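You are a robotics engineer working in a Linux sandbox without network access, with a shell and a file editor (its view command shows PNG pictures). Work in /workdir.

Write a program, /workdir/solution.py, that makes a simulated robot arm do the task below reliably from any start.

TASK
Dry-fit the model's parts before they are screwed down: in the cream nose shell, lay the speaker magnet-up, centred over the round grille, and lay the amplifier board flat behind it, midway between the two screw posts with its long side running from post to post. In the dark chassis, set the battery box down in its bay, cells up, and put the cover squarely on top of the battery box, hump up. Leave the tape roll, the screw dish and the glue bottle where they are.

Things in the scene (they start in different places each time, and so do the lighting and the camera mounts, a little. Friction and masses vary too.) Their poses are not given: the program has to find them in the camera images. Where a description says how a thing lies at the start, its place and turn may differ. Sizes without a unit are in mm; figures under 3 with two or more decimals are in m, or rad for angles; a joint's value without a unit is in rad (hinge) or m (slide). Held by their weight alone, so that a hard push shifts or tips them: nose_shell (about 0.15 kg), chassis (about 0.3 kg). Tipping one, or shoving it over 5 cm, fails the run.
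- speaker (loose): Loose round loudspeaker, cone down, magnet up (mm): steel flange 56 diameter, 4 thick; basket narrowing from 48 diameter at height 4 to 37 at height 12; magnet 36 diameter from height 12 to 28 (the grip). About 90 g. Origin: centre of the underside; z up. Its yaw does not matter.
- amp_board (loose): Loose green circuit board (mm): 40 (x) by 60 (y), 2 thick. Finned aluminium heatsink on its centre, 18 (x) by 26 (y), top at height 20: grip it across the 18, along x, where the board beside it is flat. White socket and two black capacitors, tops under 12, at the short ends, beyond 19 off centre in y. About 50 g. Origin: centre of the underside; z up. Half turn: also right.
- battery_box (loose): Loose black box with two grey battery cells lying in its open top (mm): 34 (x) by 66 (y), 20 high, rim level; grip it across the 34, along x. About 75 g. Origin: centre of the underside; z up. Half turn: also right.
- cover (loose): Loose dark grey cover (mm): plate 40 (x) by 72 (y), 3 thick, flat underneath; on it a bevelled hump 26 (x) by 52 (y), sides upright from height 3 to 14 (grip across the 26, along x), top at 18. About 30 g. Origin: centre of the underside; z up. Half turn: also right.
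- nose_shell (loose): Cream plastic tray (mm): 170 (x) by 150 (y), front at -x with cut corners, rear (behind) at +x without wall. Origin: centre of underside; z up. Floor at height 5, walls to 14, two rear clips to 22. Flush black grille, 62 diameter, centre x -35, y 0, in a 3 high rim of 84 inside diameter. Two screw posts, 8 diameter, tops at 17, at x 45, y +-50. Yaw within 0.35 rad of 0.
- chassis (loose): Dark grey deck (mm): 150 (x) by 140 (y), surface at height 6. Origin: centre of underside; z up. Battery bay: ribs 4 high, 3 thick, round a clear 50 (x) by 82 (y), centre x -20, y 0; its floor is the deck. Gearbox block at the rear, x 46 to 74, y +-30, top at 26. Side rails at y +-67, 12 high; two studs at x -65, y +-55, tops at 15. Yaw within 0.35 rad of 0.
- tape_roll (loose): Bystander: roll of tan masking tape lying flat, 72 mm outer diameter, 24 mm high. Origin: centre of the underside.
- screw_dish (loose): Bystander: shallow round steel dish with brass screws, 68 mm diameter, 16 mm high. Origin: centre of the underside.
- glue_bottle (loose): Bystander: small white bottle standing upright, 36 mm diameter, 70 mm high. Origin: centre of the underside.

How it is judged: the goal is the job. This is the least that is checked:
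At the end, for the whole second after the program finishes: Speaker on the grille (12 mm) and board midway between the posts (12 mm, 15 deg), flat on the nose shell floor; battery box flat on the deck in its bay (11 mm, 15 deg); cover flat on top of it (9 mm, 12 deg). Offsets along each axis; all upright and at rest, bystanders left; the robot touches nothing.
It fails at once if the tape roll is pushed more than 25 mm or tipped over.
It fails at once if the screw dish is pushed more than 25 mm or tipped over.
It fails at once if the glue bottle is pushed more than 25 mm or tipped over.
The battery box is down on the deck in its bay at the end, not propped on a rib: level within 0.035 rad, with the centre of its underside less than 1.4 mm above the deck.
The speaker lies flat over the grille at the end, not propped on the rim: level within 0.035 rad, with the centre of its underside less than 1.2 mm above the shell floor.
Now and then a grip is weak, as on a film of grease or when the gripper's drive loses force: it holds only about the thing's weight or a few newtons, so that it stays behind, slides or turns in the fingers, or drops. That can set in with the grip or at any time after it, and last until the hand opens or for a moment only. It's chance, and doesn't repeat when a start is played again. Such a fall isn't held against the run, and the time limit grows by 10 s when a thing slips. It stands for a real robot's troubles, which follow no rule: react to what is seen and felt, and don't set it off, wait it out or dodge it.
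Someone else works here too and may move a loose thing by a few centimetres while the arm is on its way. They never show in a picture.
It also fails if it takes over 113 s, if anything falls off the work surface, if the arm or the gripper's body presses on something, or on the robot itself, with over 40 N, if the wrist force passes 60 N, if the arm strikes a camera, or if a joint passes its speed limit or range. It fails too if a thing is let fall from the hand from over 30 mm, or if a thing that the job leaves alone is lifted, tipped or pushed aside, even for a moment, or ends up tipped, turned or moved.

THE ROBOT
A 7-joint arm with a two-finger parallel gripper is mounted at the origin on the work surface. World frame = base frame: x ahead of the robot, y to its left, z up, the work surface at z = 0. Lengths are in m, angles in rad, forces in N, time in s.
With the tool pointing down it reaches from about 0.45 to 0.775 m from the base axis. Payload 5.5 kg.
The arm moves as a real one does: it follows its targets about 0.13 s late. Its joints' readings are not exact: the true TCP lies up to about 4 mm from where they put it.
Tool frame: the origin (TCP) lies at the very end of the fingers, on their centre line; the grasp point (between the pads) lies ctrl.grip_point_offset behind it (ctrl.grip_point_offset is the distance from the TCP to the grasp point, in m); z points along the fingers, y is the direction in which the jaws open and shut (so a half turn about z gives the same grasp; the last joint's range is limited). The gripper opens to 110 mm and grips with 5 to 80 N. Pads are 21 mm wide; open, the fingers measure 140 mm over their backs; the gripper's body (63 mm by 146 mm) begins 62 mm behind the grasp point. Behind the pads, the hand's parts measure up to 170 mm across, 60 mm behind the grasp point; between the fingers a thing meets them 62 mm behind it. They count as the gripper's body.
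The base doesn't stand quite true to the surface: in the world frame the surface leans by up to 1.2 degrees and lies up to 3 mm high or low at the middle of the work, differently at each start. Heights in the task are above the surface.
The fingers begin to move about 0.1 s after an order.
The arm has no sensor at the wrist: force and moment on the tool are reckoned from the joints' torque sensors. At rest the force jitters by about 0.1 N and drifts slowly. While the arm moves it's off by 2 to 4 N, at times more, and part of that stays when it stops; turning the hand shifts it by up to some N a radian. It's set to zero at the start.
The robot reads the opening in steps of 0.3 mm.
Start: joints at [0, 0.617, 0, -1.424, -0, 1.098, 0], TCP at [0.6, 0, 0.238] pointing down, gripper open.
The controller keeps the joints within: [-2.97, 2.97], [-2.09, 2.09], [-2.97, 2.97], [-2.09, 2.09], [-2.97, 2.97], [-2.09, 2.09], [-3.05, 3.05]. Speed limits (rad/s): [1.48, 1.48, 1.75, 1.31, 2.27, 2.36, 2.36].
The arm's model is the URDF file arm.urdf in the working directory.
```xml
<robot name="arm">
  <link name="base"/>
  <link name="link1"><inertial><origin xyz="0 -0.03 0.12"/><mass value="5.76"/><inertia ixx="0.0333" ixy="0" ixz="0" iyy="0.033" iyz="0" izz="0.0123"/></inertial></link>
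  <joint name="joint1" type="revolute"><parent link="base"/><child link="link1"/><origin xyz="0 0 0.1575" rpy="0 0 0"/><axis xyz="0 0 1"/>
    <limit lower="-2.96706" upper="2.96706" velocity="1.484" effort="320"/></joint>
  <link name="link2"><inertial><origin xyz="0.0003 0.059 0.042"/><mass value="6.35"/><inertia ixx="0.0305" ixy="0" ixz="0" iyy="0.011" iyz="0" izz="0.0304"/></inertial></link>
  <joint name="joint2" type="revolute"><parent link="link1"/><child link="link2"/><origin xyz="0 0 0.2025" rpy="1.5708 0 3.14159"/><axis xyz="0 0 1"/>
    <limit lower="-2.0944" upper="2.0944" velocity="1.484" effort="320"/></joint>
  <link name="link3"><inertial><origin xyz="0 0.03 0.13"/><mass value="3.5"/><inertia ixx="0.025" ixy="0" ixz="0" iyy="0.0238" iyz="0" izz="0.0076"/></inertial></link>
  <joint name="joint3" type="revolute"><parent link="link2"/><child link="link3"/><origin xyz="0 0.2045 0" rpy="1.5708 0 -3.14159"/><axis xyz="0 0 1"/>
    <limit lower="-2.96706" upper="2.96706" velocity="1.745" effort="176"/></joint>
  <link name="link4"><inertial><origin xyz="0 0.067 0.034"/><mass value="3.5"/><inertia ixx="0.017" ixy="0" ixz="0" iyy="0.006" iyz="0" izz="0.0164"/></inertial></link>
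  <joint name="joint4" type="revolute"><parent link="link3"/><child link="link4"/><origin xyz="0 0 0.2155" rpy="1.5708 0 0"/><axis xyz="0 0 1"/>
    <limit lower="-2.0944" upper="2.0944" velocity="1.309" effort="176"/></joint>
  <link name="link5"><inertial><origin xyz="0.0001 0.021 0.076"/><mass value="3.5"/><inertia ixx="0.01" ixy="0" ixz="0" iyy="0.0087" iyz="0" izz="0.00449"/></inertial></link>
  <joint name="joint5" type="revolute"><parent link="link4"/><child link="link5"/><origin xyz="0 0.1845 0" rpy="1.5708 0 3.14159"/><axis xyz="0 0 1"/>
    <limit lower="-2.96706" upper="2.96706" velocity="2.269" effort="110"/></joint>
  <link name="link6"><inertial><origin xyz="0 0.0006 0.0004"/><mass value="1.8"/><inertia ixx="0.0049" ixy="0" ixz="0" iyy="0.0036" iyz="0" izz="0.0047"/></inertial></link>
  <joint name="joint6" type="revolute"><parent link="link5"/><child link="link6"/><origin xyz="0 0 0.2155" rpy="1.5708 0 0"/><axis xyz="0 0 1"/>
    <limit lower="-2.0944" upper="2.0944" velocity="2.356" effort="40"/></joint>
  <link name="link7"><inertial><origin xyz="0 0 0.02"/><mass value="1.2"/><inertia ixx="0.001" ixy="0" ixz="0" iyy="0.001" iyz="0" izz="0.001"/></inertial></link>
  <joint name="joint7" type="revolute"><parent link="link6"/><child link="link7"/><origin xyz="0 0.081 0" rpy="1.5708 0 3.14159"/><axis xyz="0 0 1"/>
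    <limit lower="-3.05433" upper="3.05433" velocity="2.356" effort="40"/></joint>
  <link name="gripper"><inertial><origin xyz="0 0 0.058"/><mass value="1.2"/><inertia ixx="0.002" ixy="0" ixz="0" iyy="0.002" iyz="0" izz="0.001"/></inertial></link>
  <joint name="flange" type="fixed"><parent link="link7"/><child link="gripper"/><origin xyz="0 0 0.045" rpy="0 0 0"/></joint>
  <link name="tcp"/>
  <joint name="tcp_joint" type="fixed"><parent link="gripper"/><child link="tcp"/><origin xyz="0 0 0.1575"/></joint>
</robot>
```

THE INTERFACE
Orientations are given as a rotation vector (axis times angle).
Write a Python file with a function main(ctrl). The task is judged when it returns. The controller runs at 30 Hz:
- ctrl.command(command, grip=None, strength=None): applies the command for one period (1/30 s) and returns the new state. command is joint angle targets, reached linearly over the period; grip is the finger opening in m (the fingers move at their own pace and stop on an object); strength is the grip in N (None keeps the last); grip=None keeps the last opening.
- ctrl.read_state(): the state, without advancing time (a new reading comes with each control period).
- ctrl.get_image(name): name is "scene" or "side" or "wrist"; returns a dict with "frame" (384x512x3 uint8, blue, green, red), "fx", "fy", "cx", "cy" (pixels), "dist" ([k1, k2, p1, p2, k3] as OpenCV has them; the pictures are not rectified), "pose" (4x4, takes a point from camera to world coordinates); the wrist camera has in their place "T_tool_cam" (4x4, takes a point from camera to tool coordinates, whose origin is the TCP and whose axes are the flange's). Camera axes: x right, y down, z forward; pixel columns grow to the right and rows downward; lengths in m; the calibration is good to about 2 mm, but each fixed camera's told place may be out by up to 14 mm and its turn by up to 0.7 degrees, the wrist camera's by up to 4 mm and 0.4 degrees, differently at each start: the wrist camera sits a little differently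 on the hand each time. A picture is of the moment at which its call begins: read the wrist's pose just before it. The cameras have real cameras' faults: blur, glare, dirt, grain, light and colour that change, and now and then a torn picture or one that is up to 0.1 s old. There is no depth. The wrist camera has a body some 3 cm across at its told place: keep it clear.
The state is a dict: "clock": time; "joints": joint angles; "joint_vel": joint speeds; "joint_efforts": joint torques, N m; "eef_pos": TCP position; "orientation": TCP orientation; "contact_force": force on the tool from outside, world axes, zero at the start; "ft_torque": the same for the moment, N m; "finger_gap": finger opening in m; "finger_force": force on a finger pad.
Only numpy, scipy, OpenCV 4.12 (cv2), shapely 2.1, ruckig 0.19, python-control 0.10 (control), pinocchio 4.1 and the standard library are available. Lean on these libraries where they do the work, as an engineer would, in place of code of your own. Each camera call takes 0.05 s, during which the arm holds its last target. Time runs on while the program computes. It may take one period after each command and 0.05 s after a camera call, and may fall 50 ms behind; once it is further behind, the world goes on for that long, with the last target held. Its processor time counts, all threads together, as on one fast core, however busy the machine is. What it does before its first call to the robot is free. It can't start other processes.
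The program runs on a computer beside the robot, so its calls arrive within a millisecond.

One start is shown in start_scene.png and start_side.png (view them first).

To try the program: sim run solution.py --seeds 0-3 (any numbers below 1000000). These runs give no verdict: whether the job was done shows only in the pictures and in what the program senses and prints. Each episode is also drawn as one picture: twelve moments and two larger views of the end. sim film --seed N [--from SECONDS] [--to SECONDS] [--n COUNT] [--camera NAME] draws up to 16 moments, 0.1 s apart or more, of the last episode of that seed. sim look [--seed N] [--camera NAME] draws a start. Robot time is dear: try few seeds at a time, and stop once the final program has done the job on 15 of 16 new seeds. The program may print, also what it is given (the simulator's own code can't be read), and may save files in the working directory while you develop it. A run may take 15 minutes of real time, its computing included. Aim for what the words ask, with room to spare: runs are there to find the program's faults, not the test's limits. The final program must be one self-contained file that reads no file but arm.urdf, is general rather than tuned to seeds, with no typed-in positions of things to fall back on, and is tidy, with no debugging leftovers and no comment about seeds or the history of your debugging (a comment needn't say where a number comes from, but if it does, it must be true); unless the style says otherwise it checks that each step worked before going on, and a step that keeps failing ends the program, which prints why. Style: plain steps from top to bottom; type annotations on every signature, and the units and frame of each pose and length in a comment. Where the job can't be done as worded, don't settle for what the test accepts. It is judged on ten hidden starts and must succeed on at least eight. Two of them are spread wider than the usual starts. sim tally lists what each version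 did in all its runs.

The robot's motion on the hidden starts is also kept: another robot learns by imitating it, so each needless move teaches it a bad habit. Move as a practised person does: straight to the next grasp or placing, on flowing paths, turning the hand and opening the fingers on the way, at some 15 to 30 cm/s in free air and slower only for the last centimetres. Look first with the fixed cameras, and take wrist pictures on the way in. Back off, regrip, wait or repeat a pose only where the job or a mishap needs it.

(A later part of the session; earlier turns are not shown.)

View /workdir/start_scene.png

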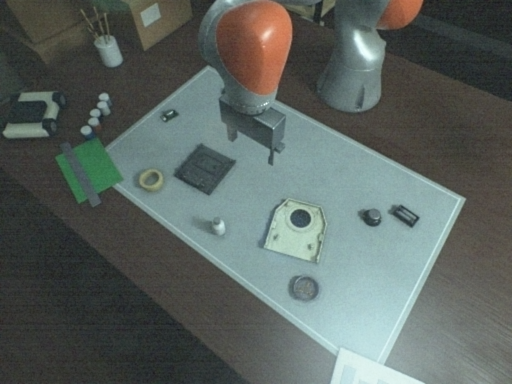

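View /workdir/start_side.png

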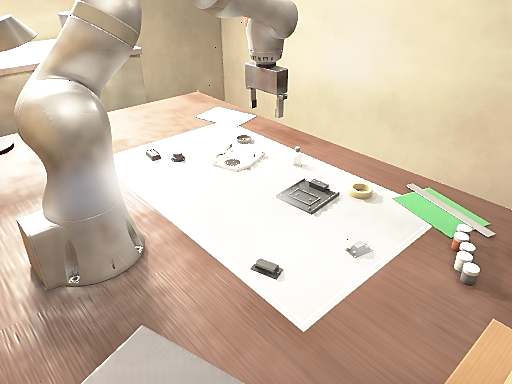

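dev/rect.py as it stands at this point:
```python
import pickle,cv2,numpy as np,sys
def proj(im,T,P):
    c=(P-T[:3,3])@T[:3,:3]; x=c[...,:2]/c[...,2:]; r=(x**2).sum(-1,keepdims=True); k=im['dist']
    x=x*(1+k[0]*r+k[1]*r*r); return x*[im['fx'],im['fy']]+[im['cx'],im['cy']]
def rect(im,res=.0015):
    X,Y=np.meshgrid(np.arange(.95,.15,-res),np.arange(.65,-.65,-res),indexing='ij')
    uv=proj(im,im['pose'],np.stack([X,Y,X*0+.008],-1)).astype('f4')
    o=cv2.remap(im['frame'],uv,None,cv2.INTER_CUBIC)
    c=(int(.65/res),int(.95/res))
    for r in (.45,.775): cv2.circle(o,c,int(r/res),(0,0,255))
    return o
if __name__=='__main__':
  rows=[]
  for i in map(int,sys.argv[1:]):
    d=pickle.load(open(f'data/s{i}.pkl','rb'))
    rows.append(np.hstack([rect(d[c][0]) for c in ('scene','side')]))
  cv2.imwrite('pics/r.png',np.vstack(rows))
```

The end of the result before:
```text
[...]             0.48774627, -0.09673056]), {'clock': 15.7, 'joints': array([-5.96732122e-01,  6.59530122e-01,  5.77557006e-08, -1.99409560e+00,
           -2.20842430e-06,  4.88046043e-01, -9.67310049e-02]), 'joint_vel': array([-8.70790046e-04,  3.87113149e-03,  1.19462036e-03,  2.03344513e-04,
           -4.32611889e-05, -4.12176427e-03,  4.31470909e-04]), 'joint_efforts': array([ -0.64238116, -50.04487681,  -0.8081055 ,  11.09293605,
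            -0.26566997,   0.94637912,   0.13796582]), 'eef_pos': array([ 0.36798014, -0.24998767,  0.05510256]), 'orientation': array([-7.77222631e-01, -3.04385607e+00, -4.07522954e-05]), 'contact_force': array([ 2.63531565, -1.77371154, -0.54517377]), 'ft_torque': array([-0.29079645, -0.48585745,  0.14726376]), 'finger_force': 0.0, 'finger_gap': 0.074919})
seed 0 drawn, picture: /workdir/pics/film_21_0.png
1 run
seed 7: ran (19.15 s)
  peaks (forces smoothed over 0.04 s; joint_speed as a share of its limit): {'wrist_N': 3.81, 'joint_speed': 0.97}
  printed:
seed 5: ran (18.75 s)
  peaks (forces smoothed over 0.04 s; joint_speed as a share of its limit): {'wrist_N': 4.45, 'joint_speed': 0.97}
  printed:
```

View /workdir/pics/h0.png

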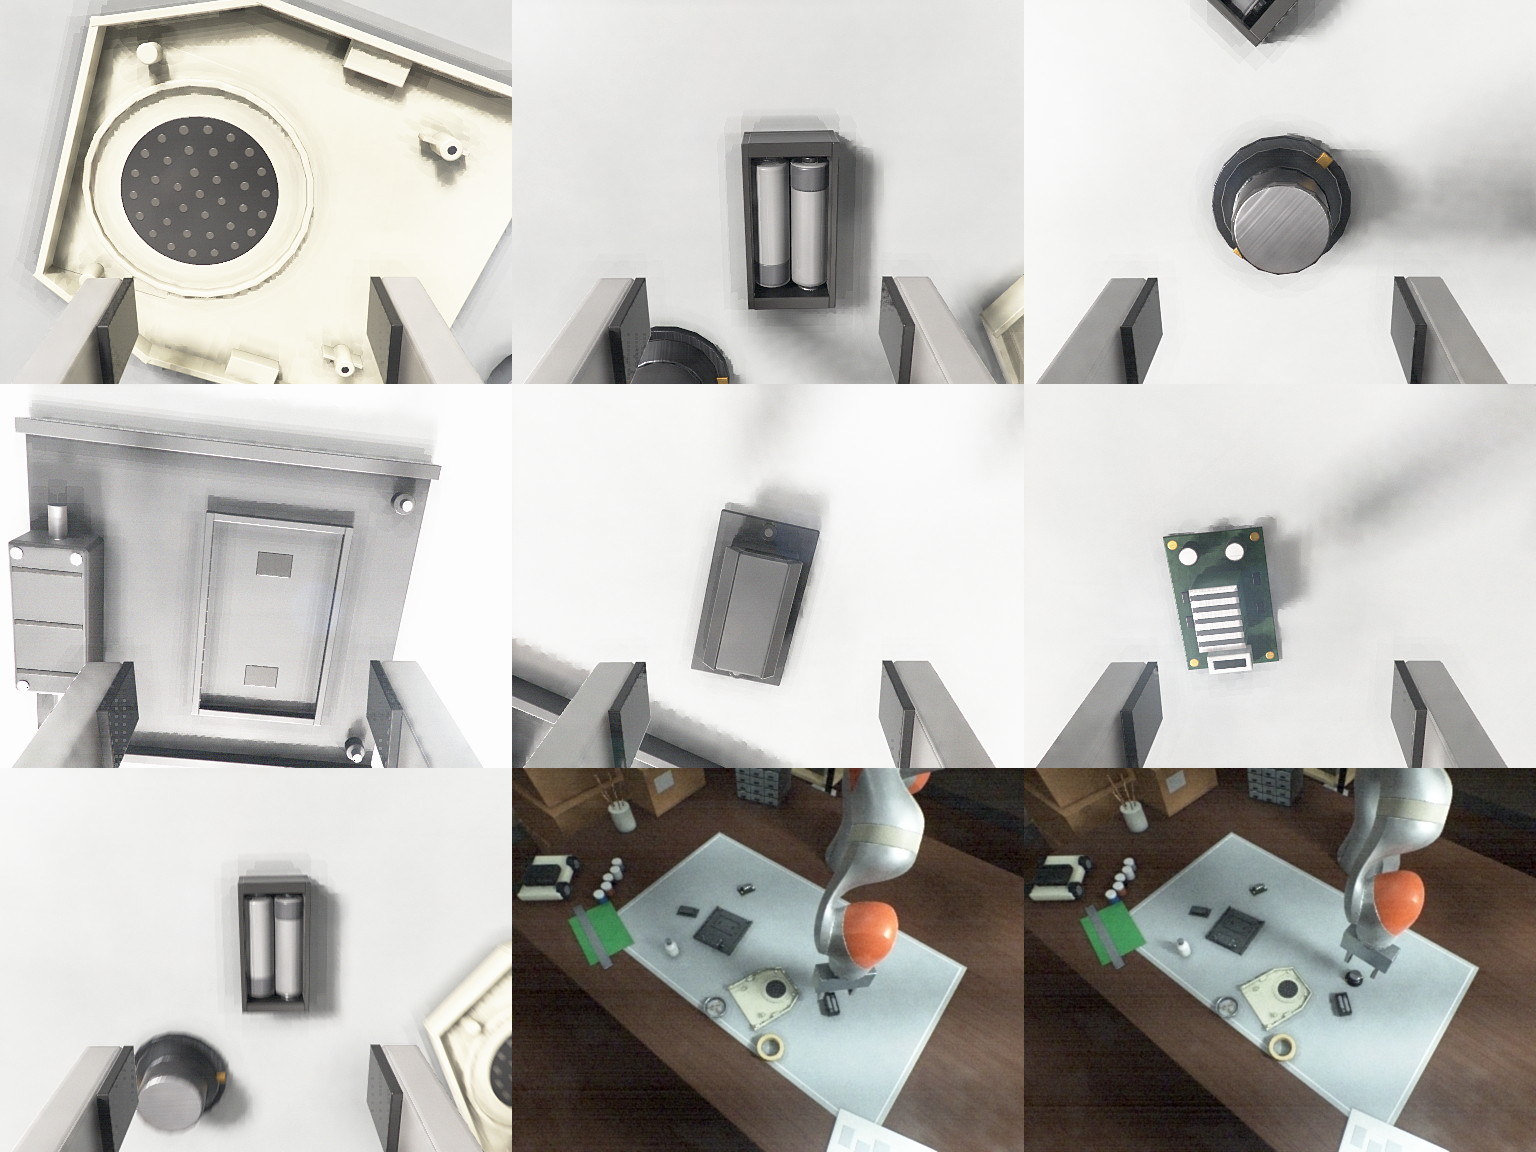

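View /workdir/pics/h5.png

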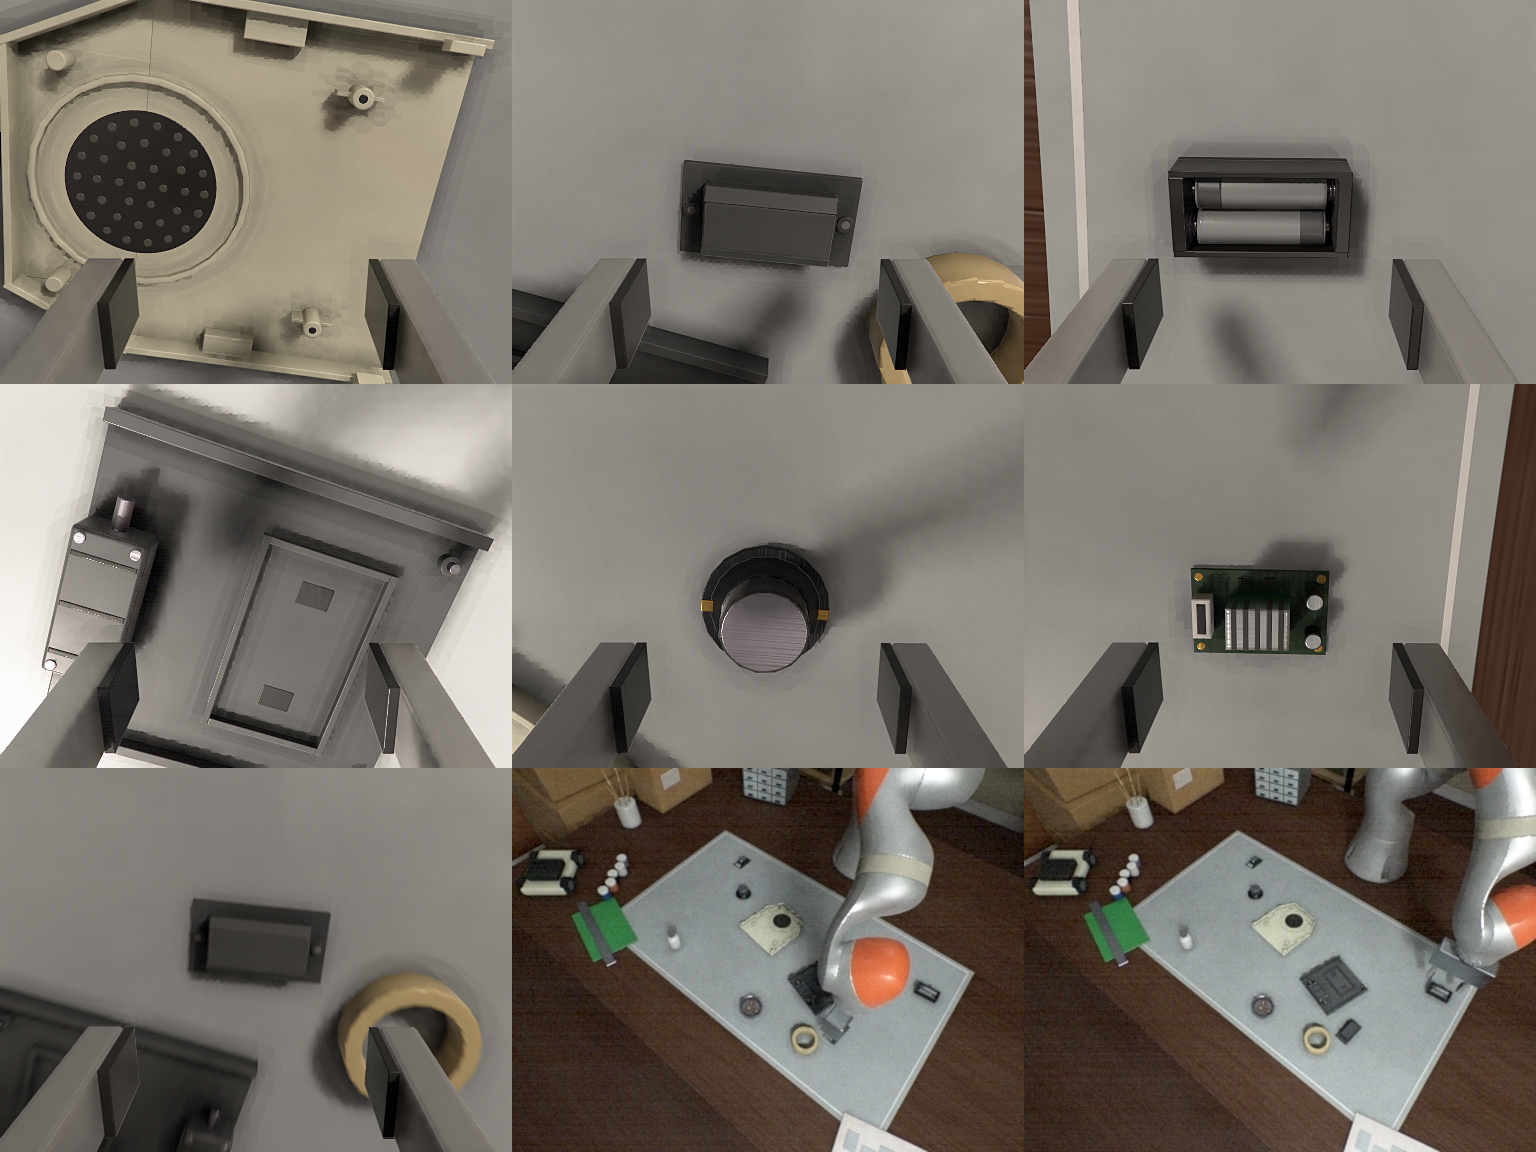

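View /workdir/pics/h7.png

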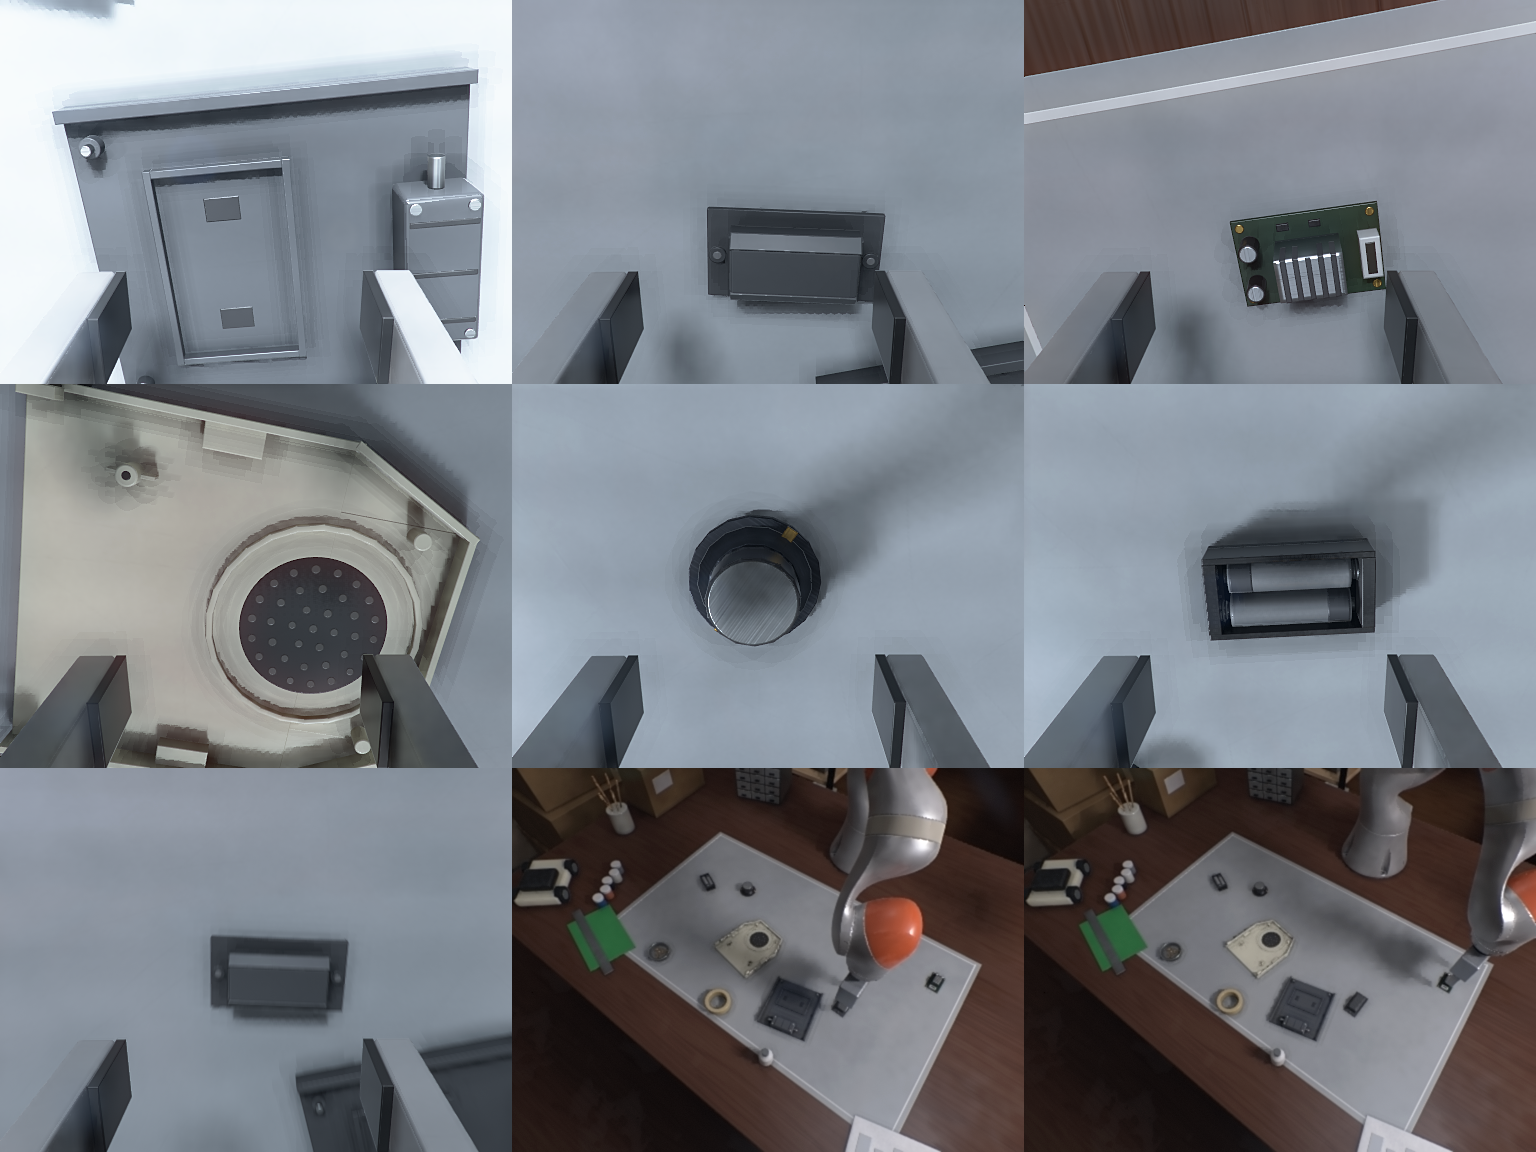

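```bash
cd /workdir; cat > dev/meas.py <<'E'
import pickle,cv2,numpy as np,sys
sys.path.insert(0,'dev')
from rect import proj
from scipy.spatial.transform import Rotation as R
def T(s):
    t=np.eye(4);t[:3,:3]=R.from_rotvec(s['orientation']).as_matrix();t[:3,3]=s['eef_pos'];return t
def rect(s,im,c,z,half,n=600):
    g=(np.arange(n)-n/2)*2*half/n
    X,Y=np.meshgrid(c[0]+g,c[1]-g)
    uv=proj(im,T(s)@im['T_tool_cam'],np.stack([X,Y,X*0+z],-1)).astype('f4')
    o=cv2.remap(im['frame'],uv,None,cv2.INTER_CUBIC)
    return cv2.normalize(o,None,0,255,cv2.NORM_MINMAX)
out=[]
d=pickle.load(open('data/s3.pkl','rb')); out.append(rect(d['state'],d['wrist'][0],(.525,-.06),.014,.12))
d=pickle.load(open('data/s4.pkl','rb')); out.append(rect(d['state'],d['wrist'][0],(.555,-.05),.010,.12))
log,tr=pickle.load(open('data/h5.pkl','rb'))
for i,z in ((1,.018),(2,.02),(4,.028),(5,.02)):
    _,s,im=[l for l in log if l[0]==i][-1]; out.append(rect(s,im,s['eef_pos'],z,.06))
cv2.imwrite('pics/r.png',np.vstack([np.hstack(out[:3]),np.hstack(out[3:])]))
np.set_printoptions(precision=4,suppress=True,linewidth=160)
for q,s in tr[:75]: print(round(s['clock'],3),q[[1,6]],s['joints'][[1,6]],s['joint_vel'][[6]],s['eef_pos'][2].round(4),s['contact_force'].round(2),s['finger_gap'])
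E
python3 dev/meas.py
```

View /workdir/pics/r.png

```text
0.083 [ 0.6182 -0.0001] [ 0.6173 -0.    ] [-0.0006] 0.2375 [-0.09 -0.01 -0.01] 0.110514
0.117 [ 0.6182 -0.001 ] [ 0.6174 -0.0001] [-0.0005] 0.2375 [0.01 0.04 0.  ] 0.110514
0.15 [ 0.618  -0.0032] [ 0.6176 -0.0002] [-0.0087] 0.2375 [ 0.02 -0.09  0.16] 0.110514
0.183 [ 0.6177 -0.0074] [ 0.6178 -0.0008] [-0.0272] 0.2375 [0.17 0.01 0.29] 0.105768
0.217 [ 0.6173 -0.014 ] [ 0.6178 -0.0022] [-0.0583] 0.2374 [ 0.25 -0.04  0.15] 0.096276
0.25 [ 0.6167 -0.0235] [ 0.6178 -0.0048] [-0.1017] 0.2372 [ 0.15 -0.35  0.04] 0.086106
0.283 [ 0.6159 -0.0361] [ 0.6175 -0.0092] [-0.159] 0.237 [-0.02 -0.28  0.31] 0.080343
0.317 [ 0.6148 -0.0522] [ 0.6171 -0.0156] [-0.2288] 0.2366 [ 0.29 -0.4   0.61] 0.077631
0.35 [ 0.6136 -0.0718] [ 0.6166 -0.0246] [-0.3079] 0.236 [ 0.78 -0.06  0.44] 0.076275
0.383 [ 0.6121 -0.0953] [ 0.6158 -0.0365] [-0.3981] 0.2353 [1.01 0.42 0.68] 0.075597
0.417 [ 0.6104 -0.1225] [ 0.6149 -0.0514] [-0.4949] 0.2344 [1.85 0.97 0.57] 0.075258
0.45 [ 0.6085 -0.1536] [ 0.6137 -0.0698] [-0.5998] 0.2332 [1.45 0.8  1.23] 0.075258
0.483 [ 0.6065 -0.1885] [ 0.6124 -0.0916] [-0.7063] 0.2319 [1.36 0.83 0.63] 0.074919
0.517 [ 0.6043 -0.2271] [ 0.6108 -0.1171] [-0.8149] 0.2303 [1.28 1.48 0.14] 0.074919
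0.55 [ 0.602  -0.2694] [ 0.6091 -0.1463] [-0.9254] 0.2285 [0.94 1.8  0.08] 0.074919
0.583 [ 0.5995 -0.315 ] [ 0.6071 -0.1792] [-1.0344] 0.2264 [0.12 0.93 0.16] 0.074919
0.617 [ 0.597  -0.3638] [ 0.6051 -0.2157] [-1.1415] 0.2242 [ 0.21 -0.18  0.25] 0.074919
0.65 [ 0.5945 -0.4156] [ 0.6029 -0.2557] [-1.2449] 0.2217 [ 0.95 -1.18  1.33] 0.074919
0.683 [ 0.592  -0.4701] [ 0.6006 -0.2991] [-1.3445] 0.219 [ 1.1  -1.29  0.37] 0.074919
0.717 [ 0.5895 -0.5269] [ 0.5982 -0.3457] [-1.4361] 0.2161 [ 0.8  -1.09  0.46] 0.074919
0.75 [ 0.587  -0.5858] [ 0.5957 -0.3954] [-1.5227] 0.213 [ 0.39 -1.    0.87] 0.074919
0.783 [ 0.5847 -0.6465] [ 0.5933 -0.4478] [-1.5999] 0.2097 [ 0.28 -1.55  1.05] 0.074919
0.817 [ 0.5825 -0.7084] [ 0.5908 -0.5026] [-1.6703] 0.2063 [-0.19 -1.65  0.91] 0.074919
0.85 [ 0.5804 -0.7714] [ 0.5884 -0.5596] [-1.7301] 0.2028 [-0.65 -1.88  1.04] 0.074919
0.883 [ 0.5784 -0.8349] [ 0.5861 -0.6185] [-1.7794] 0.1991 [-0.51 -1.13 -0.08] 0.074919
0.917 [ 0.5767 -0.8986] [ 0.5839 -0.6788] [-1.8184] 0.1954 [-0.67 -2.23 -0.58] 0.074919
0.95 [ 0.5751 -0.9621] [ 0.5818 -0.7403] [-1.8472] 0.1915 [ 0.07 -2.2   0.3 ] 0.074919
0.983 [ 0.5737 -1.025 ] [ 0.5798 -0.8025] [-1.8645] 0.1877 [-0.19 -1.14  0.69] 0.074919
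1.017 [ 0.5725 -1.087 ] [ 0.578  -0.8651] [-1.8704] 0.1838 [-0.48 -1.77  0.75] 0.074919
1.05 [ 0.5715 -1.1476] [ 0.5764 -0.9277] [-1.8643] 0.1799 [-1.37 -3.17 -0.07] 0.074919
1.083 [ 0.5707 -1.2065] [ 0.5749 -0.99  ] [-1.8481] 0.176 [-0.76 -2.75  0.26] 0.074919
1.117 [ 0.5701 -1.2634] [ 0.5736 -1.0515] [-1.8195] 0.1722 [-1.99 -3.65  1.37] 0.074919
1.15 [ 0.5696 -1.3179] [ 0.5725 -1.1119] [-1.7812] 0.1684 [-0.6  -3.75  0.7 ] 0.074919
1.183 [ 0.5693 -1.3697] [ 0.5716 -1.1708] [-1.7312] 0.1648 [-0.84 -2.89 -0.38] 0.074919
1.217 [ 0.5692 -1.4185] [ 0.5709 -1.2278] [-1.6718] 0.1612 [-0.72 -3.28 -0.05] 0.074919
1.25 [ 0.5691 -1.4641] [ 0.5703 -1.2827] [-1.6026] 0.1578 [-1.52 -3.42 -0.54] 0.074919
1.283 [ 0.5691 -1.5063] [ 0.5699 -1.3352] [-1.524] 0.1546 [-1.92 -3.28 -0.37] 0.074919
1.317 [ 0.5692 -1.545 ] [ 0.5696 -1.3848] [-1.4393] 0.1515 [-1.23 -3.32 -0.36] 0.074919
1.35 [ 0.5694 -1.5799] [ 0.5695 -1.4315] [-1.3465] 0.1486 [-1.92 -3.97 -0.66] 0.074919
1.383 [ 0.5695 -1.611 ] [ 0.5694 -1.475 ] [-1.2466] 0.1459 [-1.9  -4.23 -0.66] 0.074919
1.417 [ 0.5697 -1.6382] [ 0.5694 -1.5151] [-1.1438] 0.1434 [-1.21 -5.21 -0.34] 0.074919
1.45 [ 0.5699 -1.6616] [ 0.5695 -1.5516] [-1.0361] 0.1412 [-1.06 -4.43  0.08] 0.074919
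1.483 [ 0.5701 -1.6813] [ 0.5696 -1.5845] [-0.9258] 0.1391 [-1.77 -4.81  0.43] 0.074919
1.517 [ 0.5703 -1.6974] [ 0.5698 -1.6136] [-0.8148] 0.1373 [-1.45 -4.49 -0.01] 0.074919
1.55 [ 0.5704 -1.71  ] [ 0.5699 -1.6391] [-0.7044] 0.1357 [-1.91 -4.66  0.4 ] 0.074919
1.583 [ 0.5706 -1.7194] [ 0.5701 -1.6609] [-0.5976] 0.1344 [-2.02 -5.11  0.61] 0.074919
1.617 [ 0.5706 -1.7261] [ 0.5702 -1.6792] [-0.4939] 0.1333 [-1.13 -5.15  0.47] 0.074919
1.65 [ 0.5707 -1.7303] [ 0.5704 -1.6941] [-0.3955] 0.1324 [-1.2  -4.91  0.05] 0.074919
1.683 [ 0.5707 -1.7325] [ 0.5705 -1.7058] [-0.306] 0.1316 [-0.87 -4.46  0.13] 0.074919
1.717 [ 0.5707 -1.7333] [ 0.5706 -1.7147] [-0.2257] 0.1311 [-1.29 -4.33  0.1 ] 0.074919
1.75 [ 0.5707 -1.7335] [ 0.5706 -1.7211] [-0.1593] 0.1307 [-1.67 -4.45  0.3 ] 0.074919
1.783 [ 0.5707 -1.7335] [ 0.5707 -1.7256] [-0.1073] 0.1305 [-1.66 -4.33  0.2 ] 0.074919
1.817 [ 0.5707 -1.7335] [ 0.5707 -1.7285] [-0.0695] 0.1303 [-1.4  -4.26  0.04] 0.074919
1.85 [ 0.5707 -1.7335] [ 0.5707 -1.7303] [-0.0437] 0.1302 [-1.31 -4.28  0.01] 0.074919
1.883 [ 0.5707 -1.7335] [ 0.5707 -1.7315] [-0.0273] 0.1301 [-1.28 -4.26 -0.06] 0.074919
1.917 [ 0.5707 -1.7335] [ 0.5707 -1.7322] [-0.0172] 0.1301 [-1.22 -4.2   0.12] 0.074919
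1.95 [ 0.5707 -1.7335] [ 0.5707 -1.7327] [-0.0103] 0.13 [-1.32 -4.18  0.11] 0.074919
2.033 [ 0.5709 -1.7335] [ 0.5707 -1.7332] [-0.0035] 0.13 [-1.27 -4.1   0.11] 0.074919
2.067 [ 0.5718 -1.7335] [ 0.5708 -1.7333] [-0.002] 0.13 [-1.2  -4.28  0.15] 0.074919
2.1 [ 0.574  -1.7335] [ 0.5709 -1.7334] [-0.0012] 0.1299 [-1.45 -4.24  0.38] 0.074919
2.133 [ 0.5778 -1.7335] [ 0.5715 -1.7334] [-0.0005] 0.1296 [-1.39 -4.16  0.7 ] 0.074919
2.167 [ 0.5835 -1.7335] [ 0.5727 -1.7334] [-0.0004] 0.1289 [-1.4  -4.27  1.06] 0.074919
2.25 [ 0.5911 -1.7335] [ 0.5788 -1.7335] [-0.0008] 0.1257 [-2.59 -3.64  0.31] 0.074919
2.283 [ 0.6004 -1.7335] [ 0.5816 -1.7335] [0.0003] 0.1242 [-1.68 -3.72  2.11] 0.074919
2.317 [ 0.6112 -1.7335] [ 0.5859 -1.7335] [0.0001] 0.1219 [-1.15 -3.69  3.  ] 0.074919
2.35 [ 0.6233 -1.7335] [ 0.592  -1.7335] [-0.0001] 0.1187 [-1.53 -3.79  3.05] 0.074919
2.383 [ 0.6362 -1.7335] [ 0.5998 -1.7335] [-0.0008] 0.1147 [-1.26 -4.55  3.08] 0.074919
2.467 [ 0.6495 -1.7335] [ 0.6217 -1.7335] [0.0003] 0.1033 [-2.08 -3.63  0.05] 0.074919
2.5 [ 0.6627 -1.7335] [ 0.629  -1.7335] [-0.0001] 0.0995 [-1.03 -3.65  3.3 ] 0.074919
2.533 [ 0.6752 -1.7335] [ 0.6375 -1.7335] [0.0003] 0.0953 [-1.45 -4.39  3.29] 0.074919
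2.567 [ 0.6868 -1.7335] [ 0.6474 -1.7335] [0.] 0.0903 [-1.83 -4.52  1.51] 0.074919
2.6 [ 0.6968 -1.7335] [ 0.6582 -1.7335] [0.0007] 0.0849 [-1.3  -4.84  1.19] 0.074919
2.683 [ 0.7051 -1.7335] [ 0.6823 -1.7335] [-0.0003] 0.073 [-1.07 -5.44 -1.45] 0.074919
2.717 [ 0.7114 -1.7335] [ 0.689  -1.7335] [0.0002] 0.0697 [-1.42 -5.21  0.04] 0.074919
2.75 [ 0.7157 -1.7335] [ 0.6953 -1.7335] [-0.0003] 0.0666 [-1.38 -4.81 -0.19] 0.074919
```

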